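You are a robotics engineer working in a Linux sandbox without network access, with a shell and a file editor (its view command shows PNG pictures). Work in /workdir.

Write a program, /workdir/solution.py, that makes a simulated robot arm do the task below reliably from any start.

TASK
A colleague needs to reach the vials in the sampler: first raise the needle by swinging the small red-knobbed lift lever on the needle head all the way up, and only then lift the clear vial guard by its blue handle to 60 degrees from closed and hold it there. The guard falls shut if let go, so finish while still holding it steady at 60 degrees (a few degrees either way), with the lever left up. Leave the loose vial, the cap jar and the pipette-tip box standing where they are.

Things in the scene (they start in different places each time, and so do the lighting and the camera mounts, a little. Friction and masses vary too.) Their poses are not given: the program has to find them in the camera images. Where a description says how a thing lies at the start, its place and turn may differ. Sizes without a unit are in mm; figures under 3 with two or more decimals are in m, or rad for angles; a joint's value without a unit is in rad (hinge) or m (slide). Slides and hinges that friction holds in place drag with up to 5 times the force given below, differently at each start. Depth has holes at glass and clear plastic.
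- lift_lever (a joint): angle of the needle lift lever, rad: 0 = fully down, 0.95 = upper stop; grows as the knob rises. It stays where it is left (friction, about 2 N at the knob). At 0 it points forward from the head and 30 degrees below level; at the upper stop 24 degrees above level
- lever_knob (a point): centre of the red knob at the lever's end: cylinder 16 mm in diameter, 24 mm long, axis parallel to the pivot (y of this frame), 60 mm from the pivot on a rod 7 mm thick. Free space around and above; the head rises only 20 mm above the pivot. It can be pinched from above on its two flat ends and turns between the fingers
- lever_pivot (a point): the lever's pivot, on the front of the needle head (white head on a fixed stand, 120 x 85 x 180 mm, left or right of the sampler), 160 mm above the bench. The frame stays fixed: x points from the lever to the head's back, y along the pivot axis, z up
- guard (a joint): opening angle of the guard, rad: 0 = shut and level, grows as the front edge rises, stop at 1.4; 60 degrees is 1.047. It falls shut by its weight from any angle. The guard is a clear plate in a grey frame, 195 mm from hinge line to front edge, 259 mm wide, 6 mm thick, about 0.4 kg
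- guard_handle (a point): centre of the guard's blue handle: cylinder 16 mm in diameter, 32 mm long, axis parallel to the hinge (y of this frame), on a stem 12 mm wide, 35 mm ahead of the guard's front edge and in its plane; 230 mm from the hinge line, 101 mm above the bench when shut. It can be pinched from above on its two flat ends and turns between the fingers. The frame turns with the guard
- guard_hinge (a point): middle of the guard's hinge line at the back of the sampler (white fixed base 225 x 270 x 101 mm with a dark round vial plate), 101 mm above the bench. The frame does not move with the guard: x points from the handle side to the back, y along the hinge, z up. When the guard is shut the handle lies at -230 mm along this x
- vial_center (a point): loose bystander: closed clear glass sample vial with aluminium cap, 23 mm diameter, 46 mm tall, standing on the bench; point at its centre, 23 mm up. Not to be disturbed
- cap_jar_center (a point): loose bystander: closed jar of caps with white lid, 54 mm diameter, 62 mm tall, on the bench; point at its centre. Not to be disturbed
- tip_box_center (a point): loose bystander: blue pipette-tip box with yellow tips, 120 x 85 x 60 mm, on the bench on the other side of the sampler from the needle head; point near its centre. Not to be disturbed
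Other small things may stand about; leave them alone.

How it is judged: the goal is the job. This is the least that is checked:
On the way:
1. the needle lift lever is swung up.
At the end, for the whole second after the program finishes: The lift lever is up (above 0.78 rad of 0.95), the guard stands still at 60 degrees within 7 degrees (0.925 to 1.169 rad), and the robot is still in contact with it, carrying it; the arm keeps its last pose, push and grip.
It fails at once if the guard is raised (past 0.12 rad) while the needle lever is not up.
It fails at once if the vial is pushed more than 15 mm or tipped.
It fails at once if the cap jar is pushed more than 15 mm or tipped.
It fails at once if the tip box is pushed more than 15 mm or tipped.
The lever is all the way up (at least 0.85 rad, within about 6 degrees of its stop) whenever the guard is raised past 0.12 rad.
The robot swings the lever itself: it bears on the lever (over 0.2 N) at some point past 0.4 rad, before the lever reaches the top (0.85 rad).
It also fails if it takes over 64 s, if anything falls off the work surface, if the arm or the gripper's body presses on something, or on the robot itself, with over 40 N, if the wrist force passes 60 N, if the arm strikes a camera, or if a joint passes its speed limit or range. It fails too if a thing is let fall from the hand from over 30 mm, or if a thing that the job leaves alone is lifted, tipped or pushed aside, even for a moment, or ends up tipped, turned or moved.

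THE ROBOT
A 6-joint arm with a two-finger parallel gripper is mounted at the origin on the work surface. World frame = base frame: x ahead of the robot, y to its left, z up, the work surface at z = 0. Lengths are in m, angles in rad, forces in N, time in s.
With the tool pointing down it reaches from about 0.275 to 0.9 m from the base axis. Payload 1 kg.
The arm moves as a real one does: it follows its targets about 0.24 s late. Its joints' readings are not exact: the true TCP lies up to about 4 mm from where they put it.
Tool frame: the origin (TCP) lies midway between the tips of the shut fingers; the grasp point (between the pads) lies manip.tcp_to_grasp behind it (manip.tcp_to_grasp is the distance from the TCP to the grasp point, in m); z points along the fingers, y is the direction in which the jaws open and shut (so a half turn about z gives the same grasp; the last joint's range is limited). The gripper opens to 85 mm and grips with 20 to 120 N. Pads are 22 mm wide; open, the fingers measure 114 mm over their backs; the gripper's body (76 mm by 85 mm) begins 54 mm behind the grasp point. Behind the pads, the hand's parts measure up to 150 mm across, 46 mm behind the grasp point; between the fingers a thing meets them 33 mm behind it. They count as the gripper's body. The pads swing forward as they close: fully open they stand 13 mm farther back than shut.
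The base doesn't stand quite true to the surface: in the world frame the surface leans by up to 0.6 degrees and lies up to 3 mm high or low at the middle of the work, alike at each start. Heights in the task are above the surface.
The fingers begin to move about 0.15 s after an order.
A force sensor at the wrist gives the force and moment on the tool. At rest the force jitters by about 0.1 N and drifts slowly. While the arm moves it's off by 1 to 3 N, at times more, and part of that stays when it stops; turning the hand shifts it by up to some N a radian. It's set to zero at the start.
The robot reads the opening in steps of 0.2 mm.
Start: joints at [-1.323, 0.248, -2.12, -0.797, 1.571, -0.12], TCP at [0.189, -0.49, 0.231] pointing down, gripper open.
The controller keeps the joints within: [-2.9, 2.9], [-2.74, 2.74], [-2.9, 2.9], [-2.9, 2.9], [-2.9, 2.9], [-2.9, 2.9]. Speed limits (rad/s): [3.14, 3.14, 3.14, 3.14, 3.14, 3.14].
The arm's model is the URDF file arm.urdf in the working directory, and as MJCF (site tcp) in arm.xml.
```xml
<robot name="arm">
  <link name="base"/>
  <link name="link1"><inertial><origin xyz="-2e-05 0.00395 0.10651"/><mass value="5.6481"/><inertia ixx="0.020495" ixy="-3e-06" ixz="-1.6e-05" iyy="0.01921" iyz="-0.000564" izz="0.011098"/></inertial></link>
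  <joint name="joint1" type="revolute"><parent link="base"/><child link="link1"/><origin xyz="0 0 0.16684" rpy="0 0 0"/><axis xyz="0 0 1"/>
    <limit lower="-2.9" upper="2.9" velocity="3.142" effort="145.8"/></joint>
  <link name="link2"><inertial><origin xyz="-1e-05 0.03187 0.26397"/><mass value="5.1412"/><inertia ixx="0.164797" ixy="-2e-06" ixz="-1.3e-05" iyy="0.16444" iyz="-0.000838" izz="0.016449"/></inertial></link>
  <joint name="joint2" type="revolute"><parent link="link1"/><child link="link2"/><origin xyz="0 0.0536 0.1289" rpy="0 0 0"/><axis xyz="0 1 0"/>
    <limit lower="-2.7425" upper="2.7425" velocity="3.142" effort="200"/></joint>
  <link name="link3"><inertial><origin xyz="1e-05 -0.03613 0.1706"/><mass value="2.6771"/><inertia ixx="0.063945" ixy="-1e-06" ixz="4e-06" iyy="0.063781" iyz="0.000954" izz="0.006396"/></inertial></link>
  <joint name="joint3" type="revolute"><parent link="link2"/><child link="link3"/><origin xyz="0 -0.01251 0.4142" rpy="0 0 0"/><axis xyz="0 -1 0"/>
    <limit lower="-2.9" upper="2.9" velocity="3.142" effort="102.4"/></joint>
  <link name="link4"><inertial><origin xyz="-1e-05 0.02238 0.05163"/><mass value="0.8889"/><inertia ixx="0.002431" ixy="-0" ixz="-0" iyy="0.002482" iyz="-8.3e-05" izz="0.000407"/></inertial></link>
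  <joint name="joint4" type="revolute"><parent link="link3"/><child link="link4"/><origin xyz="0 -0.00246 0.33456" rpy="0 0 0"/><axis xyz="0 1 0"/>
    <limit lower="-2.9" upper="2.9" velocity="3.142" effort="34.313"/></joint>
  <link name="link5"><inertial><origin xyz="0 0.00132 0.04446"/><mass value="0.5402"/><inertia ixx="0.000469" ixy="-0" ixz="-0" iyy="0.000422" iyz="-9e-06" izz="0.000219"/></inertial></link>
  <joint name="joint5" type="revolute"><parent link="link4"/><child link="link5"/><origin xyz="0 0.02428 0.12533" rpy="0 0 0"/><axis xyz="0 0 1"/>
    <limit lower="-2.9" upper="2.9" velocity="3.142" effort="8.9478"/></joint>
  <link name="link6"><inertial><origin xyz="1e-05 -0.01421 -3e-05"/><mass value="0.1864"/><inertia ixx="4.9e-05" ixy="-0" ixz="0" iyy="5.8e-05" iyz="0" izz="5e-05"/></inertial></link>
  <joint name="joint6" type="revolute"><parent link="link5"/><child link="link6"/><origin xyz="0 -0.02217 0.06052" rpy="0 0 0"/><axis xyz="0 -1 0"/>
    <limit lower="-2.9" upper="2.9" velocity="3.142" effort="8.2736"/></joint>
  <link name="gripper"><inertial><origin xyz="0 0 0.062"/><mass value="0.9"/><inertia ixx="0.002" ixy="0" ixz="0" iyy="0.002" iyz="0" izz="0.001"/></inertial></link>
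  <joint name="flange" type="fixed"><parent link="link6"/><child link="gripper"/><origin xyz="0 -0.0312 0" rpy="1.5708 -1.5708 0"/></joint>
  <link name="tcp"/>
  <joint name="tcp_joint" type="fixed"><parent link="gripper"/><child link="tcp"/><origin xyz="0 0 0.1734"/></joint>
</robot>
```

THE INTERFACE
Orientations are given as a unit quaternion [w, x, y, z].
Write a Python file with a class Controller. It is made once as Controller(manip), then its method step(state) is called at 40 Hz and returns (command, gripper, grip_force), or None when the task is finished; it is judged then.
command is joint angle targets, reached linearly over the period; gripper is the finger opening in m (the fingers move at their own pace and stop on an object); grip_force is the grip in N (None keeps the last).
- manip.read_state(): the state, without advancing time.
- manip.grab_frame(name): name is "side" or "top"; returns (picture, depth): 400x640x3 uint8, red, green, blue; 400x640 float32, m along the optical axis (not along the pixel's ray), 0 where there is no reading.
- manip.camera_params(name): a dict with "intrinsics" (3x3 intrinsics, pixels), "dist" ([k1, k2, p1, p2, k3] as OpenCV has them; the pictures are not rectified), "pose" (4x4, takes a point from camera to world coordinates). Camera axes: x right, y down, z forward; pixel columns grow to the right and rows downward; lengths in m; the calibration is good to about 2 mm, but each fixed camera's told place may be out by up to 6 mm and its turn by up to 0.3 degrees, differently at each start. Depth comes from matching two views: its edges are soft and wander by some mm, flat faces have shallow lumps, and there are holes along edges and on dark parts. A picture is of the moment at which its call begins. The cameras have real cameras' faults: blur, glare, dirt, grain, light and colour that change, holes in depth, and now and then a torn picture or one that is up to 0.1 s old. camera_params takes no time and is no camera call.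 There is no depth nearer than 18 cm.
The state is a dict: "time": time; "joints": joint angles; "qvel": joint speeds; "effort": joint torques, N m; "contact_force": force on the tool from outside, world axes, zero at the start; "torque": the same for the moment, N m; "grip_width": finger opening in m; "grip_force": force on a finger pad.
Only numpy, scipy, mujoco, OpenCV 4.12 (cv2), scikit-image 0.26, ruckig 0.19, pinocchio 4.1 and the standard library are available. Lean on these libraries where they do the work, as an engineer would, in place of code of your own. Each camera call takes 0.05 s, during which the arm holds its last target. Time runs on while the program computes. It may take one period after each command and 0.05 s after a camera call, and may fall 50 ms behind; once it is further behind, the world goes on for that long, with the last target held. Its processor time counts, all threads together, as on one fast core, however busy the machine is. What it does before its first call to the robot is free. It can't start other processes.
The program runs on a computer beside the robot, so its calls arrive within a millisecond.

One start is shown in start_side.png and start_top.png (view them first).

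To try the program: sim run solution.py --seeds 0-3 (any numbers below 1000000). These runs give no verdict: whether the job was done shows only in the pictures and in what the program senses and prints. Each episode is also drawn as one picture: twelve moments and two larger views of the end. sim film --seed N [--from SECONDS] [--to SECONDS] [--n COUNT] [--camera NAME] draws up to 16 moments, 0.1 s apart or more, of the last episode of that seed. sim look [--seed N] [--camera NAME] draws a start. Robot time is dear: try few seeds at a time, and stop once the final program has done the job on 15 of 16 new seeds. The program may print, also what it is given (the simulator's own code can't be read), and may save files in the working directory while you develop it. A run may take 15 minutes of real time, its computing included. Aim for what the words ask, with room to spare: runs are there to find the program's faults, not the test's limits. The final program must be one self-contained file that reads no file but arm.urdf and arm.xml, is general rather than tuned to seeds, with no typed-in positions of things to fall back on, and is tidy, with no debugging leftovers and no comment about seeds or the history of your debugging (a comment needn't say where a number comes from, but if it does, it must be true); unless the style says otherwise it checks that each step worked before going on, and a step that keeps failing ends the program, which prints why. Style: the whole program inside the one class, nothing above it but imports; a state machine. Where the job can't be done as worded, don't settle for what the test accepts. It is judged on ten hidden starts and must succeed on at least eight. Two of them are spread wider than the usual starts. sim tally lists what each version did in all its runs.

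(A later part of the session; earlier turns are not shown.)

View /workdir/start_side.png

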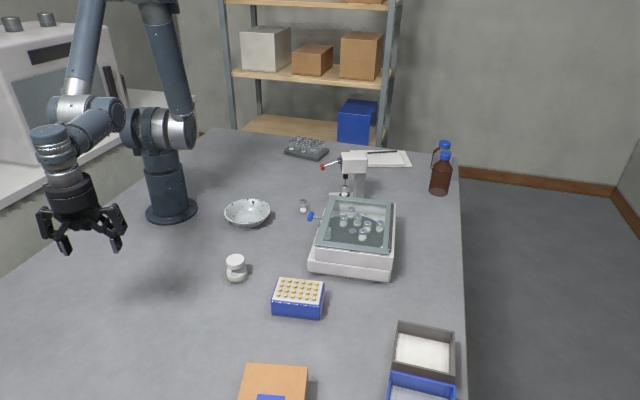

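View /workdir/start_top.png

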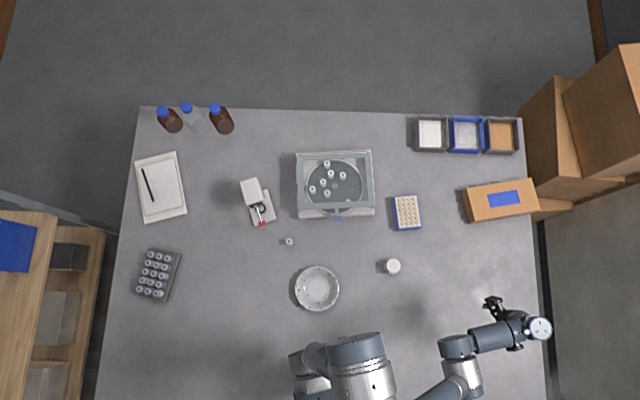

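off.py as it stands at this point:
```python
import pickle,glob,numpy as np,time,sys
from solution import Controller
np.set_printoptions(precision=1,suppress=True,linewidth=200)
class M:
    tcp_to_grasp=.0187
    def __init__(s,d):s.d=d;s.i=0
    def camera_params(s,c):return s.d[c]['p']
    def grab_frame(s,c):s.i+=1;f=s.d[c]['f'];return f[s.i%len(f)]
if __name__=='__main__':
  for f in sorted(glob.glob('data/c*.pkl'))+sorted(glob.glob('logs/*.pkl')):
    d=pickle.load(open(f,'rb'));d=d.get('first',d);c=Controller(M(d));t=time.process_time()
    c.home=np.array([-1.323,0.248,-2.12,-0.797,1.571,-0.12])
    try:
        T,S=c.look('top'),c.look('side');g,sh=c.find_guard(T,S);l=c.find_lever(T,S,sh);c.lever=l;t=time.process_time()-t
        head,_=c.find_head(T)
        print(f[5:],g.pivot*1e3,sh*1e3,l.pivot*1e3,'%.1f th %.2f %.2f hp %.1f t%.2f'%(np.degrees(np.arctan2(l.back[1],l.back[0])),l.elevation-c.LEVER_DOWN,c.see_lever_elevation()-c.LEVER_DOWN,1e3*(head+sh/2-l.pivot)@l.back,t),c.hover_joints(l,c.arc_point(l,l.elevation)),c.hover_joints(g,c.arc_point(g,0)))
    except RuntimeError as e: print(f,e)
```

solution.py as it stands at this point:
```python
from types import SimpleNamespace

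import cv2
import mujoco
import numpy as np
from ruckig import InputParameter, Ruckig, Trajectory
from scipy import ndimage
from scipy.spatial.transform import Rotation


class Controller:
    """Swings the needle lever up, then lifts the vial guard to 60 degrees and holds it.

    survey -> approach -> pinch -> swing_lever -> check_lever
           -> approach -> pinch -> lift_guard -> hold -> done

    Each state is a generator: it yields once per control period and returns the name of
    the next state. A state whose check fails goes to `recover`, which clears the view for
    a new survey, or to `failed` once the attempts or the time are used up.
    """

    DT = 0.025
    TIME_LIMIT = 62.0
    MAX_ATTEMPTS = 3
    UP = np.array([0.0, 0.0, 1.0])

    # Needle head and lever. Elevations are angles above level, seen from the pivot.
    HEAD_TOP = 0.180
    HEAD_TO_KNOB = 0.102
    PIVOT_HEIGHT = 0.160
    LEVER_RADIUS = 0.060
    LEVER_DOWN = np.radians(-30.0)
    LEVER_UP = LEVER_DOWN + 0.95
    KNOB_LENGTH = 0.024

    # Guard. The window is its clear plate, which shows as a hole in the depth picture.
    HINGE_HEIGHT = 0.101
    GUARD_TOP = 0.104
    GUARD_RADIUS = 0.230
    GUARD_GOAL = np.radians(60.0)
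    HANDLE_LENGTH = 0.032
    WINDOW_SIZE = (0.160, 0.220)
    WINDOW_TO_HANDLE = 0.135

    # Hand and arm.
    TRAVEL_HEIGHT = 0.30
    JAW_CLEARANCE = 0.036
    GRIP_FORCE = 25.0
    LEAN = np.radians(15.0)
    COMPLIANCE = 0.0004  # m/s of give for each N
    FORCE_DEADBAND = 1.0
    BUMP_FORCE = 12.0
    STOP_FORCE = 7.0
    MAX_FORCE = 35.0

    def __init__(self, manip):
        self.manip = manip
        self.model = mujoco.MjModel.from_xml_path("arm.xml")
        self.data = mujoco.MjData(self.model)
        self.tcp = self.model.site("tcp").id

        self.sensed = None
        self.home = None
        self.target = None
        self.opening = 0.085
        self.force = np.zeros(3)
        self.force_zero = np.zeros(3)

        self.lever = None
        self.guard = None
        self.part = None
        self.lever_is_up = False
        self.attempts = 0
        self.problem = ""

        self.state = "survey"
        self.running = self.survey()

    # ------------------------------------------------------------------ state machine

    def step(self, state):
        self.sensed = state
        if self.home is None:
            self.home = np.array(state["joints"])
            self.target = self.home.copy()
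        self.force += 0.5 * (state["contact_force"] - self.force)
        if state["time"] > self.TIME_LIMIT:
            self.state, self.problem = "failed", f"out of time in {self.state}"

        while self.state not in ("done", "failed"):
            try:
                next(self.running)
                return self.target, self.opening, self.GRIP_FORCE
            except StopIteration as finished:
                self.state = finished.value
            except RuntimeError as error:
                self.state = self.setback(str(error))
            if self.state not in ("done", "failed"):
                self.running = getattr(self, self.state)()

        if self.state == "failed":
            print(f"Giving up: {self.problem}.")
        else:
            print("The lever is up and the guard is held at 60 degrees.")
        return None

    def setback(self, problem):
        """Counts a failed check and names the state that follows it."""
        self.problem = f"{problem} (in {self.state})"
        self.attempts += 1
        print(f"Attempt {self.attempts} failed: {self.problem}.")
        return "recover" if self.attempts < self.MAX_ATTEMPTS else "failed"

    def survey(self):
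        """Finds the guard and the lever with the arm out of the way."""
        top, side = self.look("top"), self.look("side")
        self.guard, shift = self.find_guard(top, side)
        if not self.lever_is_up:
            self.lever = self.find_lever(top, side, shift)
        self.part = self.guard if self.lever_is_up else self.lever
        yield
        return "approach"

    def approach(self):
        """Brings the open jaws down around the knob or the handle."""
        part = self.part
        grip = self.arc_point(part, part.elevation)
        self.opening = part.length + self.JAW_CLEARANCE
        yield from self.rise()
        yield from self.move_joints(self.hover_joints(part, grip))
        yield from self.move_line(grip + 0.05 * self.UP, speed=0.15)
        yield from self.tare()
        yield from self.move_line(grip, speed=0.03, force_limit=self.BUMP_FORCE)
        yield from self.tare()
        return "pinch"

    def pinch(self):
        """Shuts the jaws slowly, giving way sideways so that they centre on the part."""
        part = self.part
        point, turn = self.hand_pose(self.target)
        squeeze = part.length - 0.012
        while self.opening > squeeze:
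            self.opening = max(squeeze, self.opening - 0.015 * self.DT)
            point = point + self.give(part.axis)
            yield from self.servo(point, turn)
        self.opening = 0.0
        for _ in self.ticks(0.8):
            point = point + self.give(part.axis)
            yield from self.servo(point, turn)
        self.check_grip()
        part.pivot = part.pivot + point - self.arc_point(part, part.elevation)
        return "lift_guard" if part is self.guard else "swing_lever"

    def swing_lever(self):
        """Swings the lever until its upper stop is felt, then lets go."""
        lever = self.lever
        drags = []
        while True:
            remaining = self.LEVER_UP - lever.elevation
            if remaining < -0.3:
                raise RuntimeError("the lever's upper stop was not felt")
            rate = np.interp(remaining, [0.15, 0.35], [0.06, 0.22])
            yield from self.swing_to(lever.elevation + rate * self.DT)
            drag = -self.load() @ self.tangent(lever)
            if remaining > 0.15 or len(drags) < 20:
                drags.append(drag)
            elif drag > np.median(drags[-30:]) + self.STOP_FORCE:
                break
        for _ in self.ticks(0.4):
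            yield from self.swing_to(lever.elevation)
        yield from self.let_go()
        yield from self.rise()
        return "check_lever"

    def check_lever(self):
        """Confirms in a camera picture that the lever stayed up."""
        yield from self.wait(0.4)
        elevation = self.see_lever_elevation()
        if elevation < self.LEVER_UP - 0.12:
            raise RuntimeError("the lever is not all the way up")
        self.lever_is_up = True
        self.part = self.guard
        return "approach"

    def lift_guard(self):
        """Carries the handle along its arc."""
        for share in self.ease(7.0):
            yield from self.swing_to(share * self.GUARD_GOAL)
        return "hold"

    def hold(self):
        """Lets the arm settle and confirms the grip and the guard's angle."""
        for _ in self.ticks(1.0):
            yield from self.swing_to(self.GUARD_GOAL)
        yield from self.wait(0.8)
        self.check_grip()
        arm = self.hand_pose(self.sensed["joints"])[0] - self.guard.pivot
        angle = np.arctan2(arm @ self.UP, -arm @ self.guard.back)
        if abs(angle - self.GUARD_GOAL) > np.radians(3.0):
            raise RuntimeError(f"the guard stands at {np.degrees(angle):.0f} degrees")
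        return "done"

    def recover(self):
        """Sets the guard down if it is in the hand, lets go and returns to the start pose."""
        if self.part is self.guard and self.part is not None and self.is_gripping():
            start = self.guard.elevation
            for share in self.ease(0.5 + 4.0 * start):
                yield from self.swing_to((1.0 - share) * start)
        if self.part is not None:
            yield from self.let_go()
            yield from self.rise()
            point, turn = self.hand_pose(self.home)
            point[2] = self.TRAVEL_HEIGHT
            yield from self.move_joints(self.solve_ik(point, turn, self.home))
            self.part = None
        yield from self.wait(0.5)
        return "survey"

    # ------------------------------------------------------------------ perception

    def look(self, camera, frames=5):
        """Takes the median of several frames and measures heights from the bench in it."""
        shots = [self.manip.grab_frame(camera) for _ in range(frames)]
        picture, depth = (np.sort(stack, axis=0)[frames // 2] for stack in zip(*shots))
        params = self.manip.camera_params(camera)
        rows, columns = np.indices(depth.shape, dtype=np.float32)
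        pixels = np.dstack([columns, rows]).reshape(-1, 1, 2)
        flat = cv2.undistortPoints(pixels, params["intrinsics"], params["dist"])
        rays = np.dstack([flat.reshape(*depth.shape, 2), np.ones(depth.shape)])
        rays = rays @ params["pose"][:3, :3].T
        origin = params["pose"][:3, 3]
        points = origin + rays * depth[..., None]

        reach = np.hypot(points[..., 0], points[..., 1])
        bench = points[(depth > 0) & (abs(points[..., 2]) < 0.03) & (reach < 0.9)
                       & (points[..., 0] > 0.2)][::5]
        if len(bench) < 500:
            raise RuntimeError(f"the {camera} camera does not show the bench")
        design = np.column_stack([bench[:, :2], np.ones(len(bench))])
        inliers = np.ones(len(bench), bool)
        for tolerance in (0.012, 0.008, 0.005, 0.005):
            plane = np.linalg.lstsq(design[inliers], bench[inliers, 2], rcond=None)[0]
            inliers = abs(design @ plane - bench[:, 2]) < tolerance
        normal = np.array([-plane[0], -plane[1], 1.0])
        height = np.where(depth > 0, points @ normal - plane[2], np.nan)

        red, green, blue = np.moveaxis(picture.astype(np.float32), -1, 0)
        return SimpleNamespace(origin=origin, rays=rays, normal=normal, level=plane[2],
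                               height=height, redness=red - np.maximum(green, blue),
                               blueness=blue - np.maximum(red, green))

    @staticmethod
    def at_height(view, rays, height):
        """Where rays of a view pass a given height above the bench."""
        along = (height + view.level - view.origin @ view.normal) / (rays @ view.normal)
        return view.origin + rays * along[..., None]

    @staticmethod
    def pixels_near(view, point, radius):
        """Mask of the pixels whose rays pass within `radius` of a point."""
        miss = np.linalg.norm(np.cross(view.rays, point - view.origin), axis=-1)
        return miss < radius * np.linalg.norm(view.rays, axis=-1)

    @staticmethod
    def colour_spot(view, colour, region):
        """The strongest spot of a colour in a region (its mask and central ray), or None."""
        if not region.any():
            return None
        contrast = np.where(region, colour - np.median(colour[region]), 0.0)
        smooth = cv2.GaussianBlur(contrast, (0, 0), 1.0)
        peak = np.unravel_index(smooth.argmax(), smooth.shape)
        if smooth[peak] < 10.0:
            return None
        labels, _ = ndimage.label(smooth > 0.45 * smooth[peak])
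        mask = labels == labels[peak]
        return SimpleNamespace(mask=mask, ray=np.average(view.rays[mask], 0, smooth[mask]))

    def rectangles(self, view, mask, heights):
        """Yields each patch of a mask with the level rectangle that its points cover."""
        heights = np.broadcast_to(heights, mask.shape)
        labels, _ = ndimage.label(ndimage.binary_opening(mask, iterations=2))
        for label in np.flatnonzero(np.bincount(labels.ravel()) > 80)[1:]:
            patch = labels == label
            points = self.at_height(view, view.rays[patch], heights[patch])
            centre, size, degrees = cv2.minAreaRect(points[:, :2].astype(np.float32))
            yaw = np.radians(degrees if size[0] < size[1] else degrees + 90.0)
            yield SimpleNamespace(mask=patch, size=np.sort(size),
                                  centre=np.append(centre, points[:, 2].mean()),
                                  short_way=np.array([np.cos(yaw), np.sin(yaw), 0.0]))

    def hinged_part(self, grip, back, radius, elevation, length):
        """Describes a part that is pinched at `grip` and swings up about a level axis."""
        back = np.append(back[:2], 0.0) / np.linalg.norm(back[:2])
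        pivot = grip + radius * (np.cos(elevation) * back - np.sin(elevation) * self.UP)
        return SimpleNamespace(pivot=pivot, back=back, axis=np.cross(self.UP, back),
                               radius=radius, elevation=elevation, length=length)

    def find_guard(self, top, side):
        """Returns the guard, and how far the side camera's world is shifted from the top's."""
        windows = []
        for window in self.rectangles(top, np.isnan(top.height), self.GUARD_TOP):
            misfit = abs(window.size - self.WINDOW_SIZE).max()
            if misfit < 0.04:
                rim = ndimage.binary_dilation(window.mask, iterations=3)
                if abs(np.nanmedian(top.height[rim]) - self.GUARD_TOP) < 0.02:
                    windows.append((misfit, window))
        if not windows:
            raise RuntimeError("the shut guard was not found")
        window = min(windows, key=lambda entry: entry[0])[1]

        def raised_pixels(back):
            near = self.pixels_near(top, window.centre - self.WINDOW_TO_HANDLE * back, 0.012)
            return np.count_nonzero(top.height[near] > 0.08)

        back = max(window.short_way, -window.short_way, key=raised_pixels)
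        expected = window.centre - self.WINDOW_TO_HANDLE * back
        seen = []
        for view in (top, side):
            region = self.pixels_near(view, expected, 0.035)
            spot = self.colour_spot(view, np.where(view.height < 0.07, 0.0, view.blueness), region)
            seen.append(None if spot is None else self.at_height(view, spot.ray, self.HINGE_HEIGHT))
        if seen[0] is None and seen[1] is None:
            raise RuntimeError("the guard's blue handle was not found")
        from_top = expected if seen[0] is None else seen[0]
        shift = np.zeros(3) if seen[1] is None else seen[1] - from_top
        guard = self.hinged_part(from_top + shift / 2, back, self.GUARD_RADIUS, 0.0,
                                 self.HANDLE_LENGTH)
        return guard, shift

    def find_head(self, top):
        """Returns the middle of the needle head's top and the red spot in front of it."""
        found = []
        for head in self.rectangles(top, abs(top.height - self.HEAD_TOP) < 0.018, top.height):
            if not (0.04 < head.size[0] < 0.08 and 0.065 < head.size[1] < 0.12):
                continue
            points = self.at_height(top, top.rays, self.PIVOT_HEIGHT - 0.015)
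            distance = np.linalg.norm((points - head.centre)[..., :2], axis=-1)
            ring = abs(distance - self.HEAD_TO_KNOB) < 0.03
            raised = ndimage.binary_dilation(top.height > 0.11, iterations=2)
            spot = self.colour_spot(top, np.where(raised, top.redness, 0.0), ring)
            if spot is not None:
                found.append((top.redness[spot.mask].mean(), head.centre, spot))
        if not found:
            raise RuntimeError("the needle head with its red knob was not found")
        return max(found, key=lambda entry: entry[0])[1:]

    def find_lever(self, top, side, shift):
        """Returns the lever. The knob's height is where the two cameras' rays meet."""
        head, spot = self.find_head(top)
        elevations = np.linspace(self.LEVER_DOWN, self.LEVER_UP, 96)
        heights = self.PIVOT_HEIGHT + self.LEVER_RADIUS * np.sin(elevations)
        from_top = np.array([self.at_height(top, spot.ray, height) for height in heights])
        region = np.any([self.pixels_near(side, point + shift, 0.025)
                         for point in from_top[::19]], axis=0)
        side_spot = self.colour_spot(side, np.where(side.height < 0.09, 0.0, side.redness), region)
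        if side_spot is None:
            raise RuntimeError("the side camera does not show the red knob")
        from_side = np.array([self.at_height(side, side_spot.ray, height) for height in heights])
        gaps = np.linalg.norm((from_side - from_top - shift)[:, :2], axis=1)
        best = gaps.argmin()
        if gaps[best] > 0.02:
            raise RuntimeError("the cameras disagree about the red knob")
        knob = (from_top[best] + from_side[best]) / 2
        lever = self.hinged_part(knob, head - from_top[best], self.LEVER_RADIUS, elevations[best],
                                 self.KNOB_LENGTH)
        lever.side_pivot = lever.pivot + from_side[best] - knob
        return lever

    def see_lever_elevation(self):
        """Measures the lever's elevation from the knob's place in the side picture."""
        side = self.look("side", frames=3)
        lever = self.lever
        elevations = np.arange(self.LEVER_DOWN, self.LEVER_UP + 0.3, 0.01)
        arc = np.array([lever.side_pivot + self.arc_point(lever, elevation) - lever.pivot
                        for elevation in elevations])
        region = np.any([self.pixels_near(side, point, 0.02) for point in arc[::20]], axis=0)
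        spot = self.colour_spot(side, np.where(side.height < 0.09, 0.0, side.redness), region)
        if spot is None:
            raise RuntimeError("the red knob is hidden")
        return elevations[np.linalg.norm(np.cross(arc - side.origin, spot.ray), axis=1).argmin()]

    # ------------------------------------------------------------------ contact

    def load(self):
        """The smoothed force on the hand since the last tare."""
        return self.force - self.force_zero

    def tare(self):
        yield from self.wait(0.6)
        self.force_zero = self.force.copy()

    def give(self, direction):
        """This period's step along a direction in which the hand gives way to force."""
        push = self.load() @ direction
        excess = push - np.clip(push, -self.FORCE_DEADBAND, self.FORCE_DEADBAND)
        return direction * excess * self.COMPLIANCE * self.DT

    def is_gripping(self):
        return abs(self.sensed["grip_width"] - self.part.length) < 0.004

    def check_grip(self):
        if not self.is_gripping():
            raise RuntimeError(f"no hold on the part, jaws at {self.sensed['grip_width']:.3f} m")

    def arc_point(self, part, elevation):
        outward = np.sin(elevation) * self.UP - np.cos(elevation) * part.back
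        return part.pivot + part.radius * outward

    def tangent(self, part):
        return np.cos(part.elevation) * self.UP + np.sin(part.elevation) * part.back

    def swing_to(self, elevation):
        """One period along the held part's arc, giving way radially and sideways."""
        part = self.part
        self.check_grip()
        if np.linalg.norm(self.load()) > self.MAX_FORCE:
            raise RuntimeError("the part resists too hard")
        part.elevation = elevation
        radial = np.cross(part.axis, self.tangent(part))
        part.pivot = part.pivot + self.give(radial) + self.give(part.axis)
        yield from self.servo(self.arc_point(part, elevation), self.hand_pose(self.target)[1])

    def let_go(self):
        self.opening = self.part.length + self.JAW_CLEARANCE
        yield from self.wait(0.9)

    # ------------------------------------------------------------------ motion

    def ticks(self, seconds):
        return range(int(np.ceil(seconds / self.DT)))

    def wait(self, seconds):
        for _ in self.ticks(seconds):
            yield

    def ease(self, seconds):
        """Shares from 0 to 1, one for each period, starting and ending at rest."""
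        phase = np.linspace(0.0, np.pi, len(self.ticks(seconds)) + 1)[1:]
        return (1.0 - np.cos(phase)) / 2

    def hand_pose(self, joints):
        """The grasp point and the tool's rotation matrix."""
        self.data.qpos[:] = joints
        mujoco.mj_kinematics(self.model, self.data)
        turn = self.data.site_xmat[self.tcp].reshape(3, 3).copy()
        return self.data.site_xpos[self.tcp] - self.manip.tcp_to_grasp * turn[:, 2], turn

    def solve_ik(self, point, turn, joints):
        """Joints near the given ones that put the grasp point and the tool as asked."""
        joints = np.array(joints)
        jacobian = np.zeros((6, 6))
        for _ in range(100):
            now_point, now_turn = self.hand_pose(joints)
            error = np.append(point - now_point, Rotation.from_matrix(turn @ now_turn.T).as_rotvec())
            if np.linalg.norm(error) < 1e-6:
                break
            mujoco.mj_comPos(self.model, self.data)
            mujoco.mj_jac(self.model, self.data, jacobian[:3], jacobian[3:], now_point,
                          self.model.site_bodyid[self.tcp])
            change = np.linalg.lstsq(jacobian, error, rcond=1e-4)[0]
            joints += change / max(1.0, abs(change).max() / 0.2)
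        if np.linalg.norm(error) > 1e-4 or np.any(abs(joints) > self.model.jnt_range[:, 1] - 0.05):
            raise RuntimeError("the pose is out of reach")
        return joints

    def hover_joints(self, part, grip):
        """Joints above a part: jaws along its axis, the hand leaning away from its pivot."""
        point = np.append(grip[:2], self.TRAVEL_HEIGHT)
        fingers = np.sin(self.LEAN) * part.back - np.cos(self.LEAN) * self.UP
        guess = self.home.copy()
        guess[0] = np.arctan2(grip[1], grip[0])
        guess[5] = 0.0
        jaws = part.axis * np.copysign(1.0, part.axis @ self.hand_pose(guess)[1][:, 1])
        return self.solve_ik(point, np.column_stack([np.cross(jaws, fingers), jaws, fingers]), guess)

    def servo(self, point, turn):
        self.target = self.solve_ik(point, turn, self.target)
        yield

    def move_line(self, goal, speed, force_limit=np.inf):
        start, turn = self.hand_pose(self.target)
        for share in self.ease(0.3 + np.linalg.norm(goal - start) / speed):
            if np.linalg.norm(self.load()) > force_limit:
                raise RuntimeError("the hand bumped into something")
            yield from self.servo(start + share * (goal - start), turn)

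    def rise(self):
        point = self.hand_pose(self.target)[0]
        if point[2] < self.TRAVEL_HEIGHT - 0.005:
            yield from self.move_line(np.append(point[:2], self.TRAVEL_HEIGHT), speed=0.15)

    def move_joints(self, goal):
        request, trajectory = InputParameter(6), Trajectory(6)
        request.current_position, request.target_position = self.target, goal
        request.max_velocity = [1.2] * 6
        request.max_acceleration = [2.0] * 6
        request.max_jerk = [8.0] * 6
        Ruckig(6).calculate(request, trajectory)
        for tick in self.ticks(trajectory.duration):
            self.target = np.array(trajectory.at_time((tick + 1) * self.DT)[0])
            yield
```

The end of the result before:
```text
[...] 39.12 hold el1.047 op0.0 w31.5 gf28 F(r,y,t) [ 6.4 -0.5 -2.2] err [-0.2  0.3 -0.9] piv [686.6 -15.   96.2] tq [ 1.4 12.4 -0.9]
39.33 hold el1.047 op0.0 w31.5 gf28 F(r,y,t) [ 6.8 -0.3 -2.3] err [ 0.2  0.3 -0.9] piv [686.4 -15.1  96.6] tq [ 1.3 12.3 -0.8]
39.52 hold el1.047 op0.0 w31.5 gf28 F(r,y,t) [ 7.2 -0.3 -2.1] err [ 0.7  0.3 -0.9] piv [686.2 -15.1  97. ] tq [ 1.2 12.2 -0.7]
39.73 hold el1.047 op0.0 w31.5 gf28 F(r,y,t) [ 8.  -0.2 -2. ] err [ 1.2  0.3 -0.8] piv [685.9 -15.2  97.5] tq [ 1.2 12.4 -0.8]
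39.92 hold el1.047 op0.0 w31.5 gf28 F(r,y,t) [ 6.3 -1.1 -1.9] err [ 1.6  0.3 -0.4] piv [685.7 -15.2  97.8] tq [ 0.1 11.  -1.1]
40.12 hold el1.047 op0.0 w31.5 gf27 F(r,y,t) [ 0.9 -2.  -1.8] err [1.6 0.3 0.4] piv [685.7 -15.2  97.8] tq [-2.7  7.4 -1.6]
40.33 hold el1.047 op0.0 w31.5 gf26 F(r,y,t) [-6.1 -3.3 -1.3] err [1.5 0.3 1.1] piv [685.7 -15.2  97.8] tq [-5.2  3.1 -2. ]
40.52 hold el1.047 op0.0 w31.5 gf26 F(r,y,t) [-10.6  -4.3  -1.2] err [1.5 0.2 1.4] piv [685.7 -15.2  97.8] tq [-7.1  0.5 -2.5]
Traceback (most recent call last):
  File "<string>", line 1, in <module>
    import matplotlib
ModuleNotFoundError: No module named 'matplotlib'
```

```bash
cd /workdir; python3 - <<'E'
s=open('solution.py').read()
def rep(a,b):
    global s
    assert s.count(a)==1,a
    s=s.replace(a,b)
rep("""    FORCE_DEADBAND = 1.0
    BUMP_FORCE = 12.0
    STOP_FORCE = 7.0
""","""    FORCE_DEADBAND = 3.0
    BUMP_FORCE = 12.0
    STOP_RISE = 7.0  # above the lever's own drag
    STOP_FORCE = 14.0
""")
rep("part.length - 0.012","part.length - 0.004")
rep("""[0.06, 0.22])
""","""[0.07, 0.25])
            self.check_hold()
""")
rep("drag > np.median(drags[-30:]) + self.STOP_FORCE:","drag > max(np.median(drags[-30:]) + self.STOP_RISE, self.STOP_FORCE):")
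rep("""        for _ in self.ticks(0.4):
            yield from self.swing_to(lever.elevation)
""","""        yield from self.wait(0.2)
""")
rep("self.LEVER_UP - 0.12","self.LEVER_UP - 0.09")
rep("""        for share in self.ease(7.0):
""","""        for share in self.ease(6.0):
            self.check_hold()
""")
rep("""        for _ in self.ticks(1.0):
            yield from self.swing_to(self.GUARD_GOAL)
        yield from self.wait(0.8)
        self.check_grip()
""","""        yield from self.wait(1.5)
        self.check_hold()
""")
rep("""        self.check_grip()
        part.pivot""","""        self.check_hold()
        part.pivot""")
rep("""        self.check_grip()
        if np.linalg.norm(self.load()) > self.MAX_FORCE:
            raise RuntimeError("the part resists too hard")
""","")
rep("def check_grip(self):","def check_hold(self):")
rep("""['grip_width']:.3f} m")
""","""['grip_width']:.3f} m")
        if np.linalg.norm(self.load()) > self.MAX_FORCE:
            raise RuntimeError("the part resists too hard")
""")
rep("""        if self.part is self.guard and self.part is not None and self.is_gripping():
            start = self.guard.elevation
            for share in self.ease(0.5 + 4.0 * start):
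                yield from self.swing_to((1.0 - share) * start)
        if self.part is not None:
""","""        if self.part is not None:
            if self.part is self.guard and self.is_gripping():
                start = self.guard.elevation
                for share in self.ease(0.5 + 4.0 * start):
                    yield from self.swing_to((1.0 - share) * start)
""")
rep("        yield from self.wait(0.9)","        yield from self.wait(0.7)")
open('solution.py','w').write(s)
E
cat > ev.py <<'E'
import pickle,glob,sys,numpy as np
from off import M,Controller
for f in sorted(glob.glob('logs/*.pkl'))[-int(sys.argv[1]):]:
    d=pickle.load(open(f,'rb'));c=Controller(M(d['end']));g=d['guard'];L=d['log'];out=f[5:]
    if g is None or d['lever'] is None: print(out,'no survey');continue
    for cam in('side','top'):
        V=c.look(cam,3);P=c.at_height(V,V.rays,V.height)-g.pivot
        x=-P@g.back;y=P@g.axis;z=V.height-.101;r=np.hypot(x,z);a=np.degrees(np.arctan2(z,x))
        m=(abs(y)<.135)&(abs(y)>.06)&(r>.05)&(r<.19)&(abs(a-60)<15)
        if m.sum()>30:
            Q=np.c_[x[m],z[m]];v=np.linalg.svd(Q-Q.mean(0),full_matrices=False)[2][0]
            out+=' %s polar %.1f slope %.1f'%(cam,np.median(a[m]),np.degrees(np.arctan(v[1]/v[0])))
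    c.lever=d['lever']
    try: out+=' | lever end %.2f'%(c.see_lever_elevation()-c.LEVER_DOWN)
    except RuntimeError: out+=' | lever hidden'
    S=[r for r in L if r['state']=='swing_lever' and r['op']==0]
    dr=[-r['f']@(np.cos(r['el'])*c.UP+np.sin(r['el'])*r['back']) for r in S]
    if S: out+=' th0 %.2f stop %.2f drag %.1f peak %.1f'%(S[0]['el']+.5236,S[-1]['el']+.5236,np.median(dr),max(dr))
    out+=' | last .5s move %.2fmm F %.1f'%(1e3*np.linalg.norm(L[-1]['act']-L[-20]['act']),np.linalg.norm(L[-1]['f']))
    print(out)
E
cat solution.py tail.py > dev.py; sim run dev.py --seeds 20-25 | grep -vE "approach|survey|drawn"; python3 ev.py 8
```

```text
seed 20: ran (39.96 s, 0.21 s of it while the program computed)
  peaks (forces smoothed over 0.04 s; joint_speed as a share of its limit): {'wrist_N': 17.53, 'joint_speed': 0.38}
  printed:
    8.4 pinch w0.0600 [0. 0. 0.] ([450.9, 281.2, 162.1], 29.0, -0.384)
    11.8 swing_lever w0.0235 [-3.   4.7  0.8] ([450.6, 281.7, 162.1], 29.0, -0.377)
    20.9 check_lever w0.0600 [-1.8 -0.1 -0.3] ([451.8, 283.7, 162.1], 29.0, 0.547)
    seen lever 0.930  cmd 1.070
    27.4 pinch w0.0679 [0. 0. 0.] ([687.6, 47.4, 102.7], 13.3, 0.0)
    30.9 lift_guard w0.0315 [-8.   5.9  5.7] ([687.1, 49.4, 102.7], 13.3, 0.0)
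    36.9 hold w0.0315 [-1.4 -4.2  0.5] ([689.1, 49.6, 101.5], 13.3, 1.047)
    The lever is up and the guard is held at 60 degrees.
    38.4 done w0.0315 [-3.7 -4.   3.2] ([689.1, 49.6, 101.5], 13.3, 1.047)
    /workdir/logs/1799217294_10649.pkl
seed 21: ran (40.85 s, 0.25 s of it while the program computed)
  peaks (forces smoothed over 0.04 s; joint_speed as a share of its limit): {'wrist_N': 20.02, 'joint_speed': 0.38}
  printed:
    8.5 pinch w0.0600 [0. 0. 0.] ([584.2, 353.8, 163.1], -17.1, -0.334)
    12.0 swing_lever w0.0235 [ 1.3 -7.1  0.7] ([582.9, 349.6, 163.1], -17.1, -0.327)
    21.8 check_lever w0.0600 [-0.1  1.2  0.2] ([582.9, 345.1, 163.0], -17.1, 0.617)
    seen lever 0.940  cmd 1.140
    28.3 pinch w0.0679 [0. 0. 0.] ([750.0, 0.9, 102.1], -14.1, 0.0)
    31.8 lift_guard w0.0315 [-8.2 -4.5  5. ] ([748.8, -3.6, 102.1], -14.1, 0.0)
    37.8 hold w0.0315 [-2.8 -2.4 -0.6] ([749.7, -7.5, 100.8], -14.1, 1.047)
    The lever is up and the guard is held at 60 degrees.
    39.2 done w0.0315 [-4.7 -2.5  2.9] ([749.7, -7.5, 100.8], -14.1, 1.047)
    /workdir/logs/1799217292_10653.pkl
seed 22: ran (41.07 s, 0.27 s of it while the program computed)
  peaks (forces smoothed over 0.04 s; joint_speed as a share of its limit): {'wrist_N': 17.3, 'joint_speed': 0.38}
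  printed:
    8.6 pinch w0.0600 [0. 0. 0.] ([375.6, 324.1, 164.3], 34.6, -0.494)
    12.0 swing_lever w0.0235 [ 4.  -5.5 -0.1] ([377.5, 321.3, 164.3], 34.6, -0.487)
    21.8 check_lever w0.0600 [ 1.1 -0.8  0.7] ([381.4, 320.6, 164.2], 34.6, 0.568)
    seen lever 0.970  cmd 1.092
    28.5 pinch w0.0679 [0. 0. 0.] ([675.9, 81.9, 102.7], 26.7, 0.0)
    32.0 lift_guard w0.0315 [ 2.  -5.  -0.6] ([676.4, 80.9, 102.7], 26.7, 0.0)
    38.0 hold w0.0315 [-1.9 -2.9  1.4] ([679.2, 77.7, 102.3], 26.7, 1.047)
    The lever is up and the guard is held at 60 degrees.
    39.5 done w0.0315 [-5.5 -2.4  6.1] ([679.2, 77.7, 102.3], 26.7, 1.047)
    /workdir/logs/1799217295_10650.pkl
seed 23: ran (39.43 s, 0.23 s of it while the program computed)
  peaks (forces smoothed over 0.04 s; joint_speed as a share of its limit): {'wrist_N': 15.49, 'joint_speed': 0.27}
  printed:
    7.4 pinch w0.0600 [0. 0. 0.] ([476.6, -372.2, 157.9], -17.6, -0.374)
    10.8 swing_lever w0.0235 [0.6 4.  1.3] ([476.6, -372.0, 157.9], -17.6, -0.367)
    20.3 check_lever w0.0600 [ 0.  -0.7 -0.5] ([480.6, -371.1, 157.4], -17.6, 0.579)
    seen lever 0.930  cmd 1.103
    26.9 pinch w0.0679 [0. 0. 0.] ([698.6, -105.9, 100.1], -17.8, 0.0)
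    30.3 lift_guard w0.0315 [-0.5  3.4  1.8] ([698.6, -105.8, 100.1], -17.8, 0.0)
    36.3 hold w0.0315 [-2.8 -4.3 -2.2] ([700.5, -105.3, 98.8], -17.8, 1.047)
    The lever is up and the guard is held at 60 degrees.
    37.8 done w0.0315 [-3.5 -3.8 -1. ] ([700.5, -105.3, 98.8], -17.8, 1.047)
    /workdir/logs/1799217292_10651.pkl
seed 24: ran (40.56 s, 0.13 s of it while the program computed)
  peaks (forces smoothed over 0.04 s; joint_speed as a share of its limit): {'wrist_N': 20.59, 'joint_speed': 0.32}
  printed:
    7.7 pinch w0.0600 [0. 0. 0.] ([603.5, -184.3, 152.4], 0.2, -0.424)
    11.2 swing_lever w0.0237 [ 0.2 -7.7  1. ] ([603.5, -189.6, 152.4], 0.2, -0.417)
    21.6 check_lever w0.0600 [ 0.7 -0.1  0.5] ([604.5, -193.3, 152.6], 0.2, 0.634)
    seen lever 0.970  cmd 1.157
    28.0 pinch w0.0679 [0. 0. 0.] ([685.8, 120.9, 94.8], 14.0, 0.0)
    31.5 lift_guard w0.0317 [-6.9 -9.1 11.8] ([687.2, 115.2, 94.8], 14.0, 0.0)
    37.5 hold w0.0315 [-1.4 -4.5 -0.2] ([687.9, 109.9, 94.6], 14.0, 1.047)
    The lever is up and the guard is held at 60 degrees.
    39.0 done w0.0317 [-3.8 -3.7  3.2] ([687.9, 109.9, 94.6], 14.0, 1.047)
    /workdir/logs/1799217373_16472.pkl
seed 25: ran (39.33 s, 0.18 s of it while the program computed)
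  peaks (forces smoothed over 0.04 s; joint_speed as a share of its limit): {'wrist_N': 23.86, 'joint_speed': 0.38}
  printed:
    7.8 pinch w0.0600 [0. 0. 0.] ([503.2, -396.8, 155.7], 12.2, -0.514)
    11.3 swing_lever w0.0237 [-1.1 -6.   1.1] ([504.2, -401.4, 155.7], 12.2, -0.507)
    20.1 check_lever w0.0600 [ 0.7 -0.3  1. ] ([505.6, -402.9, 155.6], 12.2, 0.495)
    seen lever 0.960  cmd 1.018
    26.8 pinch w0.0679 [0. 0. 0.] ([687.6, -113.6, 97.9], 0.3, 0.0)
    30.2 lift_guard w0.0317 [-4.7 -5.9  5.5] ([687.6, -117.1, 97.9], 0.3, 0.0)
    36.2 hold w0.0315 [-0.8 -4.3 -2.3] ([687.8, -122.0, 97.7], 0.3, 1.047)
    The lever is up and the guard is held at 60 degrees.
    37.7 done w0.0315 [-3.7 -3.5  1.8] ([687.8, -122.0, 97.7], 0.3, 1.047)
    /workdir/logs/1799217373_16556.pkl
6 run
1799217114_7275.pkl side polar 60.3 slope 60.6 top polar 61.4 slope 60.0 | lever end 0.93 th0 0.03 stop 1.00 drag 6.4 peak 17.6 | last .5s move 0.76mm F 13.5
1799217118_7276.pkl side polar 61.9 slope 60.0 top polar 60.0 slope 59.1 | lever end 0.94 th0 0.03 stop 0.98 drag 6.8 peak 17.6 | last .5s move 0.69mm F 11.4
1799217292_10651.pkl side polar 60.0 slope 60.7 top polar 61.3 slope 59.7 | lever end 0.93 th0 0.16 stop 1.10 drag 6.9 peak 14.9 | last .5s move 0.02mm F 5.2
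1799217292_10653.pkl side polar 59.7 slope 60.4 top polar 61.0 slope 59.9 | lever end 0.68 th0 0.20 stop 1.14 drag 6.0 peak 15.2 | last .5s move 0.02mm F 6.1
1799217294_10649.pkl side polar 60.6 slope 61.3 top polar 60.7 slope 59.3 | lever end 0.93 th0 0.15 stop 1.07 drag 6.5 peak 15.7 | last .5s move 0.01mm F 6.3
1799217295_10650.pkl top polar 60.7 slope 59.9 | lever end 0.97 th0 0.04 stop 1.09 drag 6.4 peak 16.0 | last .5s move 0.00mm F 8.5
1799217373_16472.pkl side polar 60.8 slope 60.3 top polar 61.0 slope 59.4 | lever end 0.97 th0 0.11 stop 1.16 drag 6.7 peak 15.1 | last .5s move 0.01mm F 6.1
1799217373_16556.pkl side polar 61.9 slope 60.8 top polar 59.8 slope 59.2 | lever end 0.95 th0 0.02 stop 1.02 drag 6.6 peak 18.3 | last .5s move 0.02mm F 5.5
```

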